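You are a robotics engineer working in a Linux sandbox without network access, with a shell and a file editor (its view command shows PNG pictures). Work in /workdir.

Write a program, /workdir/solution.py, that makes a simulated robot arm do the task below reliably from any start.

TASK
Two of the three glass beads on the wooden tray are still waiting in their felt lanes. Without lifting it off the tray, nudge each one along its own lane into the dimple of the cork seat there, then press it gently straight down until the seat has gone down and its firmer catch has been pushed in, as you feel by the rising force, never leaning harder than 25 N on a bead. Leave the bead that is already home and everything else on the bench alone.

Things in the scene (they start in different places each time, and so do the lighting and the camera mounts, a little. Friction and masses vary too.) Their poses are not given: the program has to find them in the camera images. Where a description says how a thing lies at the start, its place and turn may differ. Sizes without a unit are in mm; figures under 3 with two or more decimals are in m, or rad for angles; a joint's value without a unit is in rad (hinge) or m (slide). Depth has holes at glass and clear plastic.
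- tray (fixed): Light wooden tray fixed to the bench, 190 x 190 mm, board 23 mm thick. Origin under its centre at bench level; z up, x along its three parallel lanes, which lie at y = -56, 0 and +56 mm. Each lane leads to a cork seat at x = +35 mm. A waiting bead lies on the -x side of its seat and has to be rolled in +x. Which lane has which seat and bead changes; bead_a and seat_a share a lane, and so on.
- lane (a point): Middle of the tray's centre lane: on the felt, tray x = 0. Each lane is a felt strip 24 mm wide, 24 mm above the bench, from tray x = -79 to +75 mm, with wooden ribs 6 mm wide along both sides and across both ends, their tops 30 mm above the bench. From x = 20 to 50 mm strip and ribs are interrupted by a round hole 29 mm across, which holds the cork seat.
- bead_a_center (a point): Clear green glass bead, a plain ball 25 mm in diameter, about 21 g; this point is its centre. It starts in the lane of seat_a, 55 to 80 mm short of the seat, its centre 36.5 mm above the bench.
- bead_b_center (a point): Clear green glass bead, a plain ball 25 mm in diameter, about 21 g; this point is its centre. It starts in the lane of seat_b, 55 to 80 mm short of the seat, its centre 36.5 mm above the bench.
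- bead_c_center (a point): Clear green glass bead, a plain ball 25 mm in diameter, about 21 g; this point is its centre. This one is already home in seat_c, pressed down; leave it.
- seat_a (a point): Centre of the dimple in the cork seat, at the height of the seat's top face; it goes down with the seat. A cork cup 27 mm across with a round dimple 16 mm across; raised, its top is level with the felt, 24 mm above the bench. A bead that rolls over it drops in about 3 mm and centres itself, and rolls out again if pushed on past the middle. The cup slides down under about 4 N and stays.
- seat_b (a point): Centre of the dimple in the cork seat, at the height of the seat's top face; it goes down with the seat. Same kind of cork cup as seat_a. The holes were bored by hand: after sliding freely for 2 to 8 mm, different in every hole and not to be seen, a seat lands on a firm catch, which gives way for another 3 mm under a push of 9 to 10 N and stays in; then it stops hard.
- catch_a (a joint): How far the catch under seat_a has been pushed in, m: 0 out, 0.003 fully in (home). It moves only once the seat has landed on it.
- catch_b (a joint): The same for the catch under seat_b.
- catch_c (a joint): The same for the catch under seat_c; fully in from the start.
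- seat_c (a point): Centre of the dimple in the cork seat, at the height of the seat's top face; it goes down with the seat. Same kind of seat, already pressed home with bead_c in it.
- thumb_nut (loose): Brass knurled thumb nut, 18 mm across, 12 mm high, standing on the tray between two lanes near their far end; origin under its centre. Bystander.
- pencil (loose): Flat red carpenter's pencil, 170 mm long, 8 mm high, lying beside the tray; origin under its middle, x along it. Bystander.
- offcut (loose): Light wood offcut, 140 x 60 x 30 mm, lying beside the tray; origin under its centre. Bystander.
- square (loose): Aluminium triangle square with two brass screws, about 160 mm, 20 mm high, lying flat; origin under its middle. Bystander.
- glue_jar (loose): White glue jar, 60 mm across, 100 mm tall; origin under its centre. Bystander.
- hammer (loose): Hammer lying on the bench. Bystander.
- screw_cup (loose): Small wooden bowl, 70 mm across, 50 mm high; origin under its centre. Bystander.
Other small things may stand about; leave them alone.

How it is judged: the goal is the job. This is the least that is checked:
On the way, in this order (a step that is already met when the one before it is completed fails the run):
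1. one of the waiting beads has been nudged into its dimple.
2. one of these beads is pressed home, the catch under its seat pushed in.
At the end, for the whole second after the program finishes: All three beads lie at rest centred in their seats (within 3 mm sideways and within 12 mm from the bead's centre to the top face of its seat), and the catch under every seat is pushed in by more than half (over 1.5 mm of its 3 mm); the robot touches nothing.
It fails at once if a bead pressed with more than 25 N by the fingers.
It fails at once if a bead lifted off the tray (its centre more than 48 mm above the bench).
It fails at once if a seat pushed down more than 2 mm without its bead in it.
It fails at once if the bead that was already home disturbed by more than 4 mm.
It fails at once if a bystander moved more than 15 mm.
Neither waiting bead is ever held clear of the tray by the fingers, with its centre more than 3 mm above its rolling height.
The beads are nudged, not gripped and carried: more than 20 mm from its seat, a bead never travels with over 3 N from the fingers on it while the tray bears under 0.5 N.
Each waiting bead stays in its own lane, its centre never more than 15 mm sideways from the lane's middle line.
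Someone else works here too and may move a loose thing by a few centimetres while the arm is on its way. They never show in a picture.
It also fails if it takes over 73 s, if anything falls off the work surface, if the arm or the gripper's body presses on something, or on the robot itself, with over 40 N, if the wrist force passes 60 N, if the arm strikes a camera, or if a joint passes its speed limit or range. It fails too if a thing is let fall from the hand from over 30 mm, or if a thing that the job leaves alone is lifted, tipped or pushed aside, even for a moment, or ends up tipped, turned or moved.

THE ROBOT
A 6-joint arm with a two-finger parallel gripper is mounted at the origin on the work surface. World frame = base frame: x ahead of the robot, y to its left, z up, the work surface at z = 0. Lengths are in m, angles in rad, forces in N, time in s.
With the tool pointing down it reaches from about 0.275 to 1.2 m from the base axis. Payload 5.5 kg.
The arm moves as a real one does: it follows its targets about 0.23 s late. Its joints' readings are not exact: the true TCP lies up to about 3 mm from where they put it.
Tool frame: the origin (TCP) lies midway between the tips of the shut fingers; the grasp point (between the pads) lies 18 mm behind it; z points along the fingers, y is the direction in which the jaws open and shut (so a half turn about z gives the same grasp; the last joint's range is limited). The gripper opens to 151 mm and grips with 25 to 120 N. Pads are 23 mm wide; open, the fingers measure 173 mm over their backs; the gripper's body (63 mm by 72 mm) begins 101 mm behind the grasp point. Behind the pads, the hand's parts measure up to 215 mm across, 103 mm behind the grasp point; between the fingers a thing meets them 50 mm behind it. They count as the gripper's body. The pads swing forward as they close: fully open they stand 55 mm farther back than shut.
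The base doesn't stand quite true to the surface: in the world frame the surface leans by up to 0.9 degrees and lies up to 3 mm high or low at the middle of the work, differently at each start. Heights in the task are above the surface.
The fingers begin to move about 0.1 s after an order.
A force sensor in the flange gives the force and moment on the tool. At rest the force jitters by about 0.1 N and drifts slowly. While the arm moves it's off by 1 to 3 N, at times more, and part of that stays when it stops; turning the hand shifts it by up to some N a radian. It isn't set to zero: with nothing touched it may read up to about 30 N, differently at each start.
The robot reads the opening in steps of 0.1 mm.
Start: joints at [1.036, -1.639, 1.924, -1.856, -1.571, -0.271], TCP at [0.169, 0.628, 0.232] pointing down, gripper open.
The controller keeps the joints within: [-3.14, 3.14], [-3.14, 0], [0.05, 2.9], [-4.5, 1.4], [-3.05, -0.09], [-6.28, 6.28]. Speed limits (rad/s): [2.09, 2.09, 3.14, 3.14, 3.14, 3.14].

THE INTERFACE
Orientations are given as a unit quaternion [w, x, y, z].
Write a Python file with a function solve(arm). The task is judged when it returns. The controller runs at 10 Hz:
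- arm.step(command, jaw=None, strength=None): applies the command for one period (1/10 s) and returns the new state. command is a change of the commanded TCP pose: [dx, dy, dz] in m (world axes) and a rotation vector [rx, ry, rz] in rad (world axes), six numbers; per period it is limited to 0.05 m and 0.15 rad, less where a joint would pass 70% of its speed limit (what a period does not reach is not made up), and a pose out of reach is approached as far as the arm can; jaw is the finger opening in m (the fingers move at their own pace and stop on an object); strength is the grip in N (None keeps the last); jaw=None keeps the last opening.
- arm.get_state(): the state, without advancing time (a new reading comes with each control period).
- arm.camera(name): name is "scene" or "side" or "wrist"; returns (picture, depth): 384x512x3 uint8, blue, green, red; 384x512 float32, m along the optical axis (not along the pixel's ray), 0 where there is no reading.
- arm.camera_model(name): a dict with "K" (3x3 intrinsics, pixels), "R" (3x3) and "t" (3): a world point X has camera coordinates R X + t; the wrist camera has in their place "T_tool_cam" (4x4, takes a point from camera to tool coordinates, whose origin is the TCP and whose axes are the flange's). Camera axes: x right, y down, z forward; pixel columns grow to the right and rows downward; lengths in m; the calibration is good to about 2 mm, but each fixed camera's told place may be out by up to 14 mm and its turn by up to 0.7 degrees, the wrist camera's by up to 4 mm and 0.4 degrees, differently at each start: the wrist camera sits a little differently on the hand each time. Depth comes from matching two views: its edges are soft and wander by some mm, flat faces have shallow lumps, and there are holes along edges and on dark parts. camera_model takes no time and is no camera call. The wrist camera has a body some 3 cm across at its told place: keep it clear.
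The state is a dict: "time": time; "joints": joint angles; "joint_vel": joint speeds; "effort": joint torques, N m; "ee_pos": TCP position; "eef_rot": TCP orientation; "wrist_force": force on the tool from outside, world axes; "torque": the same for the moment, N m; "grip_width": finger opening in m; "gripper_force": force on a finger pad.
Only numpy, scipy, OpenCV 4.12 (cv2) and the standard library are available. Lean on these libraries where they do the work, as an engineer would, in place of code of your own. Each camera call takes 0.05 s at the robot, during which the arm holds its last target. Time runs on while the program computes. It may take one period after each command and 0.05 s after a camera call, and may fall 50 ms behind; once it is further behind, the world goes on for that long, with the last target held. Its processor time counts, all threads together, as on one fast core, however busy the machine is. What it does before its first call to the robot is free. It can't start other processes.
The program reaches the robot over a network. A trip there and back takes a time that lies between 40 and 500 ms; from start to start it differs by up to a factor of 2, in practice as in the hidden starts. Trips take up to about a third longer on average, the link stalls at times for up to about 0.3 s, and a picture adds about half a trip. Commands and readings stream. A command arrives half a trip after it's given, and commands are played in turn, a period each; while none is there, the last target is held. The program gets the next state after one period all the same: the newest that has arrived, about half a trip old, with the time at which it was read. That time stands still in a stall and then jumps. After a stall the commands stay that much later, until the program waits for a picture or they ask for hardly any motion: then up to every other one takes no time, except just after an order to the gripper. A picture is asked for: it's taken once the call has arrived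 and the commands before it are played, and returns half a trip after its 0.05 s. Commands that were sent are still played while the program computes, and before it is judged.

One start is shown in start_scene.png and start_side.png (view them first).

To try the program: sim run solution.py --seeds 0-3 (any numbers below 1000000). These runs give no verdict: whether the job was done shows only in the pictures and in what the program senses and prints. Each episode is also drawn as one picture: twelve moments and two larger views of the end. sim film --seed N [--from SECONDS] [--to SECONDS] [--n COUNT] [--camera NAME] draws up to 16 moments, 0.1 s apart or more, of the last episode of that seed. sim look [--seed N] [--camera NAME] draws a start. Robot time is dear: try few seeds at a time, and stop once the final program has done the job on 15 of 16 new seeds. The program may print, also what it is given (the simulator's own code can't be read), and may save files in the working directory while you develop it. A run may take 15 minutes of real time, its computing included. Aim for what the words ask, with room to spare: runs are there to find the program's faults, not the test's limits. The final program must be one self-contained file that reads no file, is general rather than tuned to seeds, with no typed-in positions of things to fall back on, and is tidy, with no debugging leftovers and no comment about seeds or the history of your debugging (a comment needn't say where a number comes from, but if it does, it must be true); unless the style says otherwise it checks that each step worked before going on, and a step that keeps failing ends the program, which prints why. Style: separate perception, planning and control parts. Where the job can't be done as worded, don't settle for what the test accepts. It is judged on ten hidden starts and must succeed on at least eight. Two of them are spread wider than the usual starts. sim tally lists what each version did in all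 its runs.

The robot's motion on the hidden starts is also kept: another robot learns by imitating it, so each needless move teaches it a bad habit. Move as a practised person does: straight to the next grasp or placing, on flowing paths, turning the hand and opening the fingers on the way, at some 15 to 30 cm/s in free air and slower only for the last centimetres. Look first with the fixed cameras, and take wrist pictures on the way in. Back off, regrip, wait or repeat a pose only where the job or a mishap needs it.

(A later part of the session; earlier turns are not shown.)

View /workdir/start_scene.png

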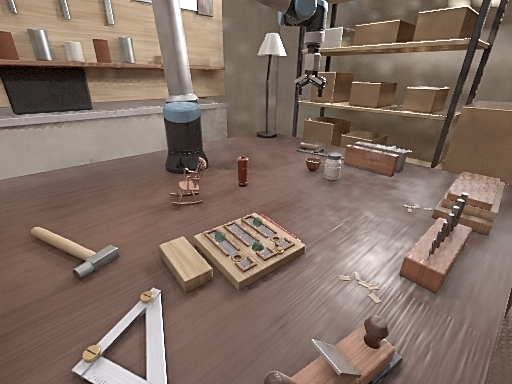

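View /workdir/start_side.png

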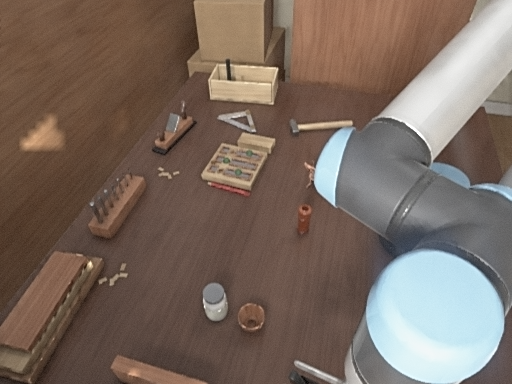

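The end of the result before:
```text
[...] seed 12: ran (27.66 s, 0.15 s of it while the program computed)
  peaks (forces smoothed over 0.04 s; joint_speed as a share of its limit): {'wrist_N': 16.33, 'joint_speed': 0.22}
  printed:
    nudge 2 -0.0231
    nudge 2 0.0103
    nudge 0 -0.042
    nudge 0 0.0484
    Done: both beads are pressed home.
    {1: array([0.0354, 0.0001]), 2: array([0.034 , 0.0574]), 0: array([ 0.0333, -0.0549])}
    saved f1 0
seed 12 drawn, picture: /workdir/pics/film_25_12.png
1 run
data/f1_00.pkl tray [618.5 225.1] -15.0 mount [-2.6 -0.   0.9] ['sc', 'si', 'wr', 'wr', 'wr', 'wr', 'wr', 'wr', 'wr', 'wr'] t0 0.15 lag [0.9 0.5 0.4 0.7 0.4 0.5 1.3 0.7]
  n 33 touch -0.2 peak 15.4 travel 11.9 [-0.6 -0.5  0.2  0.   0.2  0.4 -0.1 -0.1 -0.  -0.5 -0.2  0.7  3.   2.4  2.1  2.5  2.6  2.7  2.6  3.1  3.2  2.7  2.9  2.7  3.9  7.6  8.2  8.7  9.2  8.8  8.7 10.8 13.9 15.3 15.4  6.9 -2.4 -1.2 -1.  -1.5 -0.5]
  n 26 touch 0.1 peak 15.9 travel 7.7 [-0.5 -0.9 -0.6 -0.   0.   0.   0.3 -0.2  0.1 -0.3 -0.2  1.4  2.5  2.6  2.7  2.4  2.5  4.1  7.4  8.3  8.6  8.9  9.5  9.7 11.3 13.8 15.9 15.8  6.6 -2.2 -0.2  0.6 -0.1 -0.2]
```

```bash
cd /workdir; sed -n 1,60p solution.py; sed -n '/^# -* planning/,$p' solution.py; python3 -m pyflakes solution.py 2>&1 | head -3; awk 'length>100' solution.py
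```

```bash
cd /workdir; sim run solution.py --seeds 100-115; sim tally | tail -4
```

```text
"""Roll the two waiting glass beads into their cork seats and press them home.

The shut fingertips serve as one blunt finger. The hand is turned so that the wrist camera
is ahead of them along the lanes and sees both the fingertips and the bead they push.
Lengths are in m, angles in rad, forces in N; a frame is a 4x4 matrix.
"""
from dataclasses import dataclass

import cv2
import numpy as np
from scipy import ndimage, optimize
from scipy.spatial.transform import Rotation

cv2.setNumThreads(1)

# The tray and the beads, in the tray's frame.
TRAY_HALF = 0.095
BOARD_Z, FELT_Z, RIB_Z = 0.023, 0.024, 0.030
LANES_Y = np.array([-0.056, 0.0, 0.056])
LANE_START, LANE_END, LANE_HALF, RIB_WIDTH = -0.079, 0.075, 0.012, 0.006
SEAT_X, SEAT_GAP_HALF = 0.035, 0.015
BEAD_R = 0.0125
ROLLING_Z = FELT_Z + BEAD_R     # a bead's centre on the felt,
SEATED_Z = ROLLING_Z - 0.003    # in the dimple of a raised seat,
HOME_Z = SEATED_Z - 0.008       # and pressed home in a hole of middling depth

# The robot.
PERIOD = 0.1
PAD_HALF = 0.0115               # tool x of the pushing face of the shut fingers
PAD_SHOULDER_Z = -0.0428        # tool z of the shoulder behind the pads, as depth shows it


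class TaskError(Exception):
    """A step of the job has failed."""


class Bump(TaskError):
    """The hand has met something that it should not have."""


def frame(rotation, origin):
    T = np.eye(4)
    T[:3, :3], T[:3, 3] = rotation.as_matrix(), origin
    return T


def apply(T, points):
    return np.asarray(points) @ T[:3, :3].T + T[:3, 3]


# ---------------------------------------------------------------------------- perception

FAR_BEAD_PIXELS, NEAR_BEAD_PIXELS = 5, 13       # least width in a fixed and in a wrist picture
FAIR_MATCH, SURE_MATCH = 0.40, 0.65             # scores of find_tray


class View:
    """A colour and depth picture with the pose of the camera that took it."""

    def __init__(self, picture, depth, K, pose):
# ------------------------------------------------------------------------------ planning
# A route is a list of legs (end point, speed); its points are TCP positions.

FREE_SPEED, NEAR_SPEED, NUDGE_SPEED = 0.27, 0.15, 0.06
NUDGE_Z = RIB_Z + 0.004         # fingertips above the ribs, yet below the bead's centre
CLEAR_Z = ROLLING_Z + BEAD_R + 0.015
LOOKOUT_X, LOOKOUT_Z = -0.070, 0.110
TOUCH = PAD_HALF + BEAD_R       # from the TCP to the centre of a bead that it pushes
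SEATED_TOP = SEATED_Z + BEAD_R


def hand_turn(tray):
    """The hand pointing down, with the wrist camera ahead along the lanes."""
    return Rotation.from_euler("ZX", [np.arctan2(tray[1, 0], tray[0, 0]), np.pi])


def lookout(lane):
    """A point behind a lane from which the wrist camera sees the whole tray."""
    return np.array([LOOKOUT_X, LANES_Y[lane], LOOKOUT_Z])


def transit_route(start, goal):
    """Across the bench, in the world: high over its things, clear of the base, then down."""
    span = (goal - start)[:2]
    share = max(0.0, 1 - 0.12 / np.linalg.norm(span))
    brink = np.r_[start[:2] + share * span, goal[2] + 0.08]
    route = [(brink, FREE_SPEED), (goal, 0.2)]
    nearest = start[:2] + np.clip(-start[:2] @ span / (span @ span), 0, 1) * span
    if np.linalg.norm(nearest) < 0.33:
        route.insert(0, (np.r_[0.38 * nearest / np.linalg.norm(nearest), start[2]], FREE_SPEED))
    return route


def rise(here, z):
    """The leg straight up to height z, unless the fingers are about there already."""
    return [([here[0], here[1], z], NEAR_SPEED)] if here[2] < z - 0.002 else []


def behind(lane, bead_x):
    """Where the fingers come down to nudge a bead, on the side away from its seat."""
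    return bead_x - np.sign(SEAT_X - bead_x) * (TOUCH + 0.010), LANES_Y[lane]


def approach_route(here, lane, bead_x):
    """Over the other beads to a point above and behind this one."""
    return rise(here, CLEAR_Z) + [([*behind(lane, bead_x), CLEAR_Z + 0.005], NEAR_SPEED)]


def nudge_route(here, lane, bead_x):
    """Down behind the bead and along the lane; the bead drops the last bit by itself."""
    x, y = behind(lane, bead_x)
    stop = SEAT_X - np.sign(SEAT_X - bead_x) * (TOUCH + 0.002)
    return rise(here, CLEAR_Z) + [([x, y, CLEAR_Z], NEAR_SPEED),
                                  ([x, y, NUDGE_Z + 0.008], 0.10),
                                  ([x, y, NUDGE_Z], 0.05),
                                  ([stop, y, NUDGE_Z], NUDGE_SPEED)]


def onto_bead_route(here, lane):
    """In an arc over a seated bead to just above its top."""
    y, over = LANES_Y[lane], SEATED_TOP + 0.011
    return rise(here, over) + [([SEAT_X, y, over], 0.10), ([SEAT_X, y, SEATED_TOP + 0.005], 0.03)]


def trajectory(start, route, blend, least_time):
    """One point per period along a route, its corners and ends smoothed over `blend` seconds."""
    points = np.array([start] + [point for point, _ in route])
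    speeds = np.array([speed for _, speed in route])
    times = np.r_[0, np.cumsum(np.linalg.norm(np.diff(points, axis=0), axis=1) / speeds)]
    times[-1] = max(times[-1], least_time)
    fine = PERIOD / 10
    ticks = np.arange(-blend, times[-1] + blend + PERIOD, fine)
    track = np.column_stack([np.interp(ticks, times, axis) for axis in points.T])
    track = ndimage.uniform_filter1d(track, round(blend / fine), axis=0, mode="nearest")
    first, count = round(blend / 2 / fine), int(np.ceil((times[-1] + blend) / PERIOD))
    return track[first + 10::10][:count]


# ------------------------------------------------------------------------------- control

TURN_SPEED = 0.8
BUMP_FORCE = 9.0
PRESS_SPEED = 0.006
CATCH_FELT = 5.5                # between the sliding seat's 4 N and the catch's 9 N
STOP_FELT = 13.0                # more than the catch can bear: the seat is on its hard stop
PRESS_FORCE = 17.0
STIFFNESS = 6500.0              # N per m commanded into the hard stop
PRESS_LEAD = 0.0057             # the catch's 3 mm, and the arm's give up to about PRESS_FORCE
PRESS_FLOOR = SEATED_TOP - 0.018


class Robot:
    """The arm, with the pose last commanded, and its cameras."""

    def __init__(self, arm):
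        self.arm = arm
        self.state = arm.get_state()
        self.position, self.turn = np.array(self.state["ee_pos"]), self.measured_turn()
        self.mount = np.array(arm.camera_model("wrist")["T_tool_cam"])

    def measured_turn(self):
        return Rotation.from_quat(np.roll(self.state["eef_rot"], -1))

    def tool(self):
        return frame(self.measured_turn(), self.state["ee_pos"])

    def step(self, position, turn=None, jaw=None):
        turn = self.turn if turn is None else turn
        command = np.r_[position - self.position, (turn * self.turn.inv()).as_rotvec()]
        self.state = self.arm.step(command, jaw=jaw)
        self.position, self.turn = position, turn

    def follow(self, route, blend=0.25, turn=None, jaw=None, guarded=False):
        """Move along a route in the world, turning the hand and setting the jaw on the way."""
        first_turn, rest_force = self.turn, np.array(self.state["wrist_force"])
        swing = np.zeros(3) if turn is None else (turn * first_turn.inv()).as_rotvec()
        points = trajectory(self.position, route, blend, np.linalg.norm(swing) / TURN_SPEED)
        shares = (1 - np.cos(np.linspace(0, np.pi, len(points) + 1)[1:])) / 2
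        for point, share in zip(points, shares):
            self.step(point, Rotation.from_rotvec(share * swing) * first_turn, jaw)
            jaw = None
            if guarded and np.linalg.norm(self.state["wrist_force"] - rest_force) > BUMP_FORCE:
                raise Bump("the fingers ran into something")

    def fixed_view(self, name):
        model = self.arm.camera_model(name)
        to_camera = frame(Rotation.from_matrix(model["R"]), model["t"])
        return View(*self.arm.camera(name), model["K"], np.linalg.inv(to_camera))

    def wrist_view(self):
        """A wrist picture, taken as the arm comes to rest so that its pose is known."""
        for _ in range(3):
            self.step(self.position)
            self.step(self.position)
            picture, depth = self.arm.camera("wrist")
            self.state = self.arm.get_state()
            lag = self.position - self.state["ee_pos"]
            if np.linalg.norm(lag) < 0.003:
                break
        else:
            raise TaskError("the arm does not reach its target")
        return View(picture, depth, self.arm.camera_model("wrist")["K"], self.tool() @ self.mount)

    def correct_mount(self, view):
        """Shift the wrist camera's told place so that it sees the fingertips where they are."""
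        self.mount[:3, 3] -= fingertip_offset(view, self.tool())
        view.pose = self.tool() @ self.mount

    def press(self, tray):
        """Press the bead below the fingers down until the hard stop is felt.

        Readings come too late to stop on the force alone. So the target never leads the
        last height at which the seat still slid freely by more than PRESS_LEAD, which
        bounds the force however late they are.
        """
        to_tray, up = np.linalg.inv(tray), tray[:3, 2]
        target = goal = apply(to_tray, self.position)[2]
        unloaded = [self.state["wrist_force"] @ up]
        force, firm_readings, idle_steps, read_at = 0.0, 0, 0, None
        while idle_steps < 30:
            if self.state["time"] != read_at:
                read_at = self.state["time"]
                height = apply(to_tray, self.state["ee_pos"])[2]
                if height > SEATED_TOP + 0.002:
                    unloaded.append(self.state["wrist_force"] @ up)
                force = self.state["wrist_force"] @ up - np.median(unloaded[-5:])
                if force > STOP_FELT:
                    if height > SEATED_TOP - 0.004:
                        raise TaskError("the seat does not go down")
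                    return
                if force > CATCH_FELT:
                    firm_readings += 1
                elif firm_readings < 2:
                    firm_readings, goal = 0, min(goal, height - PRESS_LEAD)
                if idle_steps >= 12:        # at rest, short of the hard stop
                    goal = target - (PRESS_FORCE - force) / STIFFNESS
                    firm_readings = 2 if force > CATCH_FELT else 0
            advance = np.clip(target - max(goal, PRESS_FLOOR), 0, PRESS_SPEED * PERIOD)
            idle_steps = 0 if advance > 1e-4 else idle_steps + 1
            target -= advance
            self.step(self.position - advance * up)
        raise TaskError("no hard stop was felt under the bead")


# ------------------------------------------------------------------------------- the job

class Job:
    """The steps of the job, each checked before the next."""

    def __init__(self, robot):
        self.robot = robot
        self.tray = None
        self.beads = {}             # lane -> last seen tray x, y

    def here(self):
        return apply(np.linalg.inv(self.tray), self.robot.position)

    def move(self, route, **options):
        """Follow a route given in the tray's frame."""
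        self.robot.follow([(apply(self.tray, point), speed) for point, speed in route], **options)

    def waiting(self):
        """The lanes whose beads are not in their seats, the nearest first."""
        lanes = [lane for lane, place in self.beads.items() if not in_seat(lane, place)]
        return sorted(lanes, key=lambda lane: abs(LANES_Y[lane] - self.here()[1]))

    def go_to_tray(self):
        """Find the tray with the fixed cameras and go behind the nearest waiting bead."""
        best_score, lanes = 0.0, []
        for name, enough in (("side", SURE_MATCH), ("scene", FAIR_MATCH),
                             ("side", FAIR_MATCH), ("scene", FAIR_MATCH)):
            view = self.robot.fixed_view(name)
            sightings = find_beads(view, FAR_BEAD_PIXELS)
            tray, score = find_tray(view, sightings)
            if score > best_score:
                self.tray, best_score = tray, score
                lanes = [lane for lane, sighting in beads_by_lane(sightings, tray, 0.02).items()
                         if sighting.at_height(tray, SEATED_Z)[0] < SEAT_X - 0.025]
            if best_score > enough:
                break
        else:
            raise TaskError("the fixed cameras do not show the tray")
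        self.tray[2, 3] = 0.0       # the bench's height is known better than a fixed camera's
        start = self.robot.position
        goal = min((apply(self.tray, lookout(lane)) for lane in lanes or [1]),
                   key=lambda point: np.linalg.norm(point - start))
        self.robot.follow(transit_route(start, goal), blend=0.6, turn=hand_turn(self.tray), jaw=0.0)

    def survey(self):
        """Measure the tray and its beads with the wrist camera."""
        for _ in range(3):
            view = self.robot.wrist_view()
            if self.robot.state["grip_width"] > 0.002:
                raise TaskError("the fingers did not shut")
            self.robot.correct_mount(view)
            tray, score = find_tray(view, find_beads(view, NEAR_BEAD_PIXELS))
            if score > FAIR_MATCH:
                self.tray = refine_tray(view, tray)
                self.beads = bead_places(view, self.tray)
                askew = (hand_turn(self.tray) * self.robot.turn.inv()).magnitude()
                if len(self.beads) == len(LANES_Y) and askew < 0.25:
                    return
            self.move([(lookout(1) + [-0.02, 0, 0.05], NEAR_SPEED)], turn=hand_turn(self.tray))
        raise TaskError("the wrist camera does not show the tray with its three beads")

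    def look_at(self, *lanes):
        """See where these lanes' beads are now, from the lookout if one is hidden from here."""
        places = bead_places(self.robot.wrist_view(), self.tray)
        if not places.keys() >= set(lanes):
            self.move(rise(self.here(), CLEAR_Z) + [(lookout(lanes[-1]), NEAR_SPEED)])
            places = bead_places(self.robot.wrist_view(), self.tray)
        for lane in lanes:
            if lane not in places:
                raise TaskError(f"the bead of lane {lane} is not to be seen")
            self.beads[lane] = places[lane]

    def nudge(self, lane):
        for _ in range(3):
            try:
                self.move(nudge_route(self.here(), lane, self.beads[lane][0]),
                          turn=hand_turn(self.tray), guarded=True)
            except Bump as bump:
                print(f"lane {lane}: {bump}")
                self.move(rise(self.here(), CLEAR_Z))
            self.look_at(lane)
            if in_seat(lane, self.beads[lane]):
                return
        raise TaskError(f"the bead of lane {lane} does not stay in its dimple")

    def press(self, lane):
        self.move(onto_bead_route(self.here(), lane))
        self.robot.press(self.tray)

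    def run(self):
        self.go_to_tray()
        self.survey()
        lanes = self.waiting()
        if len(lanes) != 2:
            raise TaskError(f"{len(lanes)} beads are waiting, not two")
        for lane in lanes:
            if lane != lanes[0]:
                self.move(approach_route(self.here(), lane, self.beads[lane][0]))
                self.look_at(lane)
            self.nudge(lane)
            self.press(lane)
        self.withdraw()
        self.look_at(*lanes)
        if self.waiting():
            raise TaskError(f"the beads of lanes {self.waiting()} are not in their seats")

    def withdraw(self):
        """Lift the fingers off the tray, high enough for the camera to see past them."""
        if self.tray is not None and self.here()[2] < LOOKOUT_Z - 0.005:
            self.move(rise(self.here(), LOOKOUT_Z + 0.01))


def solve(arm):
    job = Job(Robot(arm))
    try:
        job.run()
        print("Done: both beads are pressed home.")
    except TaskError as error:
        print(f"Stopped: {error}.")
        job.withdraw()
```

```text
seed 100: ran (21.37 s, 0.13 s of it while the program computed)
  peaks (forces smoothed over 0.04 s; joint_speed as a share of its limit): {'wrist_N': 18.13, 'joint_speed': 0.29}
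  printed:
    Done: both beads are pressed home.
seed 101: ran (21.66 s, 0.1 s of it while the program computed)
  peaks (forces smoothed over 0.04 s; joint_speed as a share of its limit): {'wrist_N': 18.3, 'joint_speed': 0.3}
  printed:
    Done: both beads are pressed home.
seed 102: ran (21.8 s, 0.07 s of it while the program computed)
  peaks (forces smoothed over 0.04 s; joint_speed as a share of its limit): {'wrist_N': 15.77, 'joint_speed': 0.27}
  printed:
    Done: both beads are pressed home.
seed 103: ran (21.08 s, 0.1 s of it while the program computed)
  peaks (forces smoothed over 0.04 s; joint_speed as a share of its limit): {'wrist_N': 17.55, 'joint_speed': 0.34}
  printed:
    Done: both beads are pressed home.
seed 104: ran (21.28 s, 0.09 s of it while the program computed)
  peaks (forces smoothed over 0.04 s; joint_speed as a share of its limit): {'wrist_N': 16.76, 'joint_speed': 0.27}
  printed:
    Done: both beads are pressed home.
seed 105: ran (20.7 s, 0.18 s of it while the program computed)
  peaks (forces smoothed over 0.04 s; joint_speed as a share of its limit): {'wrist_N': 17.26, 'joint_speed': 0.25}
  printed:
    Done: both beads are pressed home.
seed 106: ran (21.04 s, 0.11 s of it while the program computed)
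  peaks (forces smoothed over 0.04 s; joint_speed as a share of its limit): {'wrist_N': 17.19, 'joint_speed': 0.29}
  printed:
    Done: both beads are pressed home.
seed 107: ran (20.86 s, 0.17 s of it while the program computed)
  peaks (forces smoothed over 0.04 s; joint_speed as a share of its limit): {'wrist_N': 16.88, 'joint_speed': 0.29}
  printed:
    Done: both beads are pressed home.
seed 108: ran (21.43 s, 0.12 s of it while the program computed)
  peaks (forces smoothed over 0.04 s; joint_speed as a share of its limit): {'wrist_N': 17.07, 'joint_speed': 0.32}
  printed:
    Done: both beads are pressed home.
seed 109: ran (21.94 s, 0.09 s of it while the program computed)
  peaks (forces smoothed over 0.04 s; joint_speed as a share of its limit): {'wrist_N': 16.45, 'joint_speed': 0.27}
  printed:
    Done: both beads are pressed home.
seed 110: ran (20.93 s, 0.06 s of it while the program computed)
  peaks (forces smoothed over 0.04 s; joint_speed as a share of its limit): {'wrist_N': 16.29, 'joint_speed': 0.24}
  printed:
    Done: both beads are pressed home.
seed 111: ran (21.38 s, 0.08 s of it while the program computed)
  peaks (forces smoothed over 0.04 s; joint_speed as a share of its limit): {'wrist_N': 18.88, 'joint_speed': 0.34}
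  printed:
    Done: both beads are pressed home.
seed 112: ran (21.19 s, 0.07 s of it while the program computed)
  peaks (forces smoothed over 0.04 s; joint_speed as a share of its limit): {'wrist_N': 17.81, 'joint_speed': 0.26}
  printed:
    Done: both beads are pressed home.
seed 113: ran (21.61 s, 0.08 s of it while the program computed)
  peaks (forces smoothed over 0.04 s; joint_speed as a share of its limit): {'wrist_N': 15.99, 'joint_speed': 0.29}
  printed:
    Done: both beads are pressed home.
seed 114: ran (22.02 s, 0.11 s of it while the program computed)
  peaks (forces smoothed over 0.04 s; joint_speed as a share of its limit): {'wrist_N': 16.55, 'joint_speed': 0.32}
  printed:
    Done: both beads are pressed home.
seed 115: ran (21.7 s, 0.11 s of it while the program computed)
  peaks (forces smoothed over 0.04 s; joint_speed as a share of its limit): {'wrist_N': 15.18, 'joint_speed': 0.25}
  printed:
    Done: both beads are pressed home.
seed 100 drawn, picture: /workdir/pics/film_41_100.png
seed 101 drawn, picture: /workdir/pics/film_41_101.png
seed 102 drawn, picture: /workdir/pics/film_41_102.png
seed 103 drawn, picture: /workdir/pics/film_41_103.png
seed 104 drawn, picture: /workdir/pics/film_41_104.png
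seed 105 drawn, picture: /workdir/pics/film_41_105.png
seed 106 drawn, picture: /workdir/pics/film_41_106.png
seed 107 drawn, picture: /workdir/pics/film_41_107.png
seed 108 drawn, picture: /workdir/pics/film_41_108.png
seed 109 drawn, picture: /workdir/pics/film_41_109.png
seed 110 drawn, picture: /workdir/pics/film_41_110.png
seed 111 drawn, picture: /workdir/pics/film_41_111.png
seed 112 drawn, picture: /workdir/pics/film_41_112.png
seed 113 drawn, picture: /workdir/pics/film_41_113.png
seed 114 drawn, picture: /workdir/pics/film_41_114.png
seed 115 drawn, picture: /workdir/pics/film_41_115.png
16 run
version 5, dbg.py: 4 runs, on seeds 0-3; peak wrist force 17 N, highest fall 0 mm, largest shift of a thing to be left alone 0 mm
version 6, dbg.py: 8 runs, on seeds 4-11; peak wrist force 19 N, highest fall 0 mm, largest shift of a thing to be left alone 0 mm
version 7, dbg.py: 1 runs, on seeds 12; peak wrist force 16 N, highest fall 0 mm, largest shift of a thing to be left alone 0 mm
version 8, solution.py as it stands: 16 runs, on seeds 100-115; peak wrist force 19 N, highest fall 0 mm, largest shift of a thing to be left alone 0 mm
```

```bash
cd /workdir; python3 -c "
import cv2,numpy as np
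I=[cv2.imread(f'pics/film_41_{s}.png')[675:1125,:600][60:330,70:530] for s in range(100,116)]
cv2.imwrite('a.png',np.vstack([np.hstack(I[i:i+4]) for i in range(0,16,4)]))"; sim tally | head -4
```

View /workdir/a.png

```text
version 1, cap.py: 1 runs, on seeds 0; peak wrist force 0 N, highest fall 0 mm, largest shift of a thing to be left alone 0 mm
version 2, cap.py: 7 runs, on seeds 1-7; peak wrist force 0 N, highest fall 0 mm, largest shift of a thing to be left alone 0 mm
version 3, ex1.py: 1 runs, on seeds 0; peak wrist force 1 N, highest fall 0 mm, largest shift of a thing to be left alone 0 mm
version 4, ex2.py: 3 runs, on seeds 0-2; peak wrist force 26 N, highest fall 0 mm, largest shift of a thing to be left alone 0 mm
```

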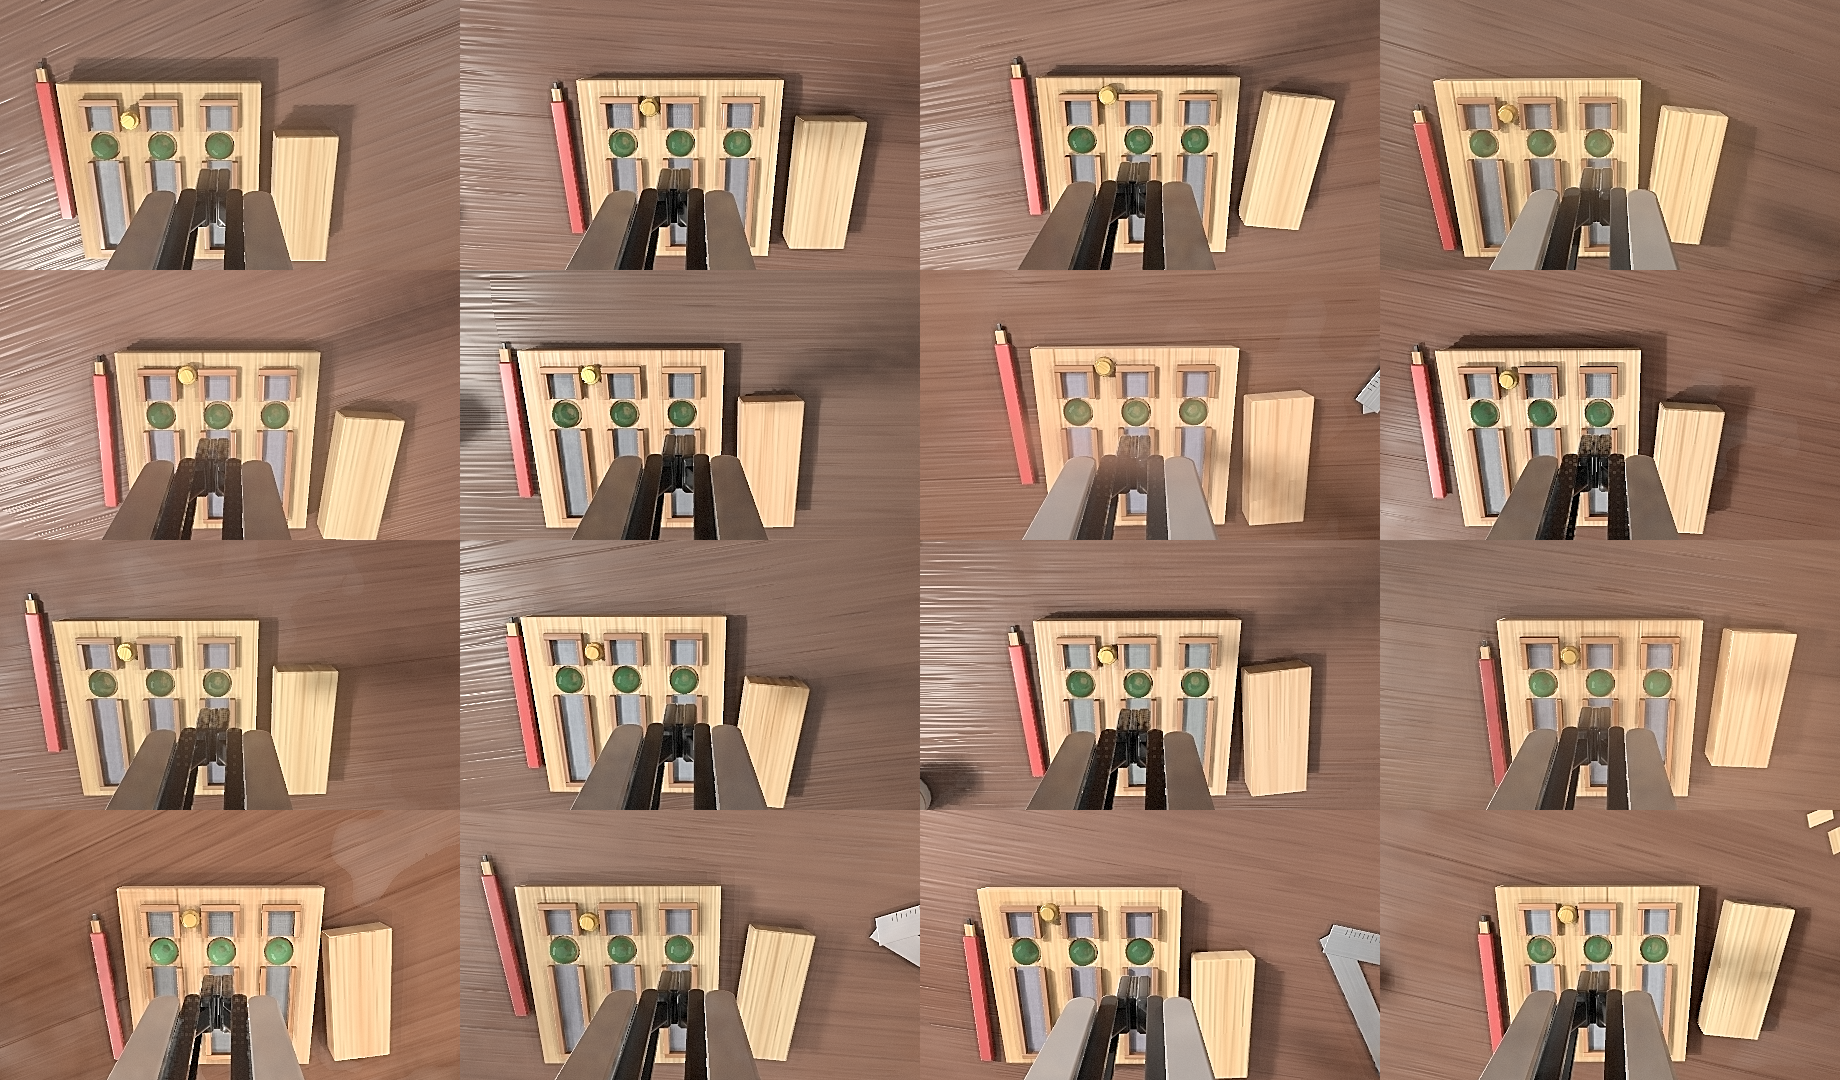

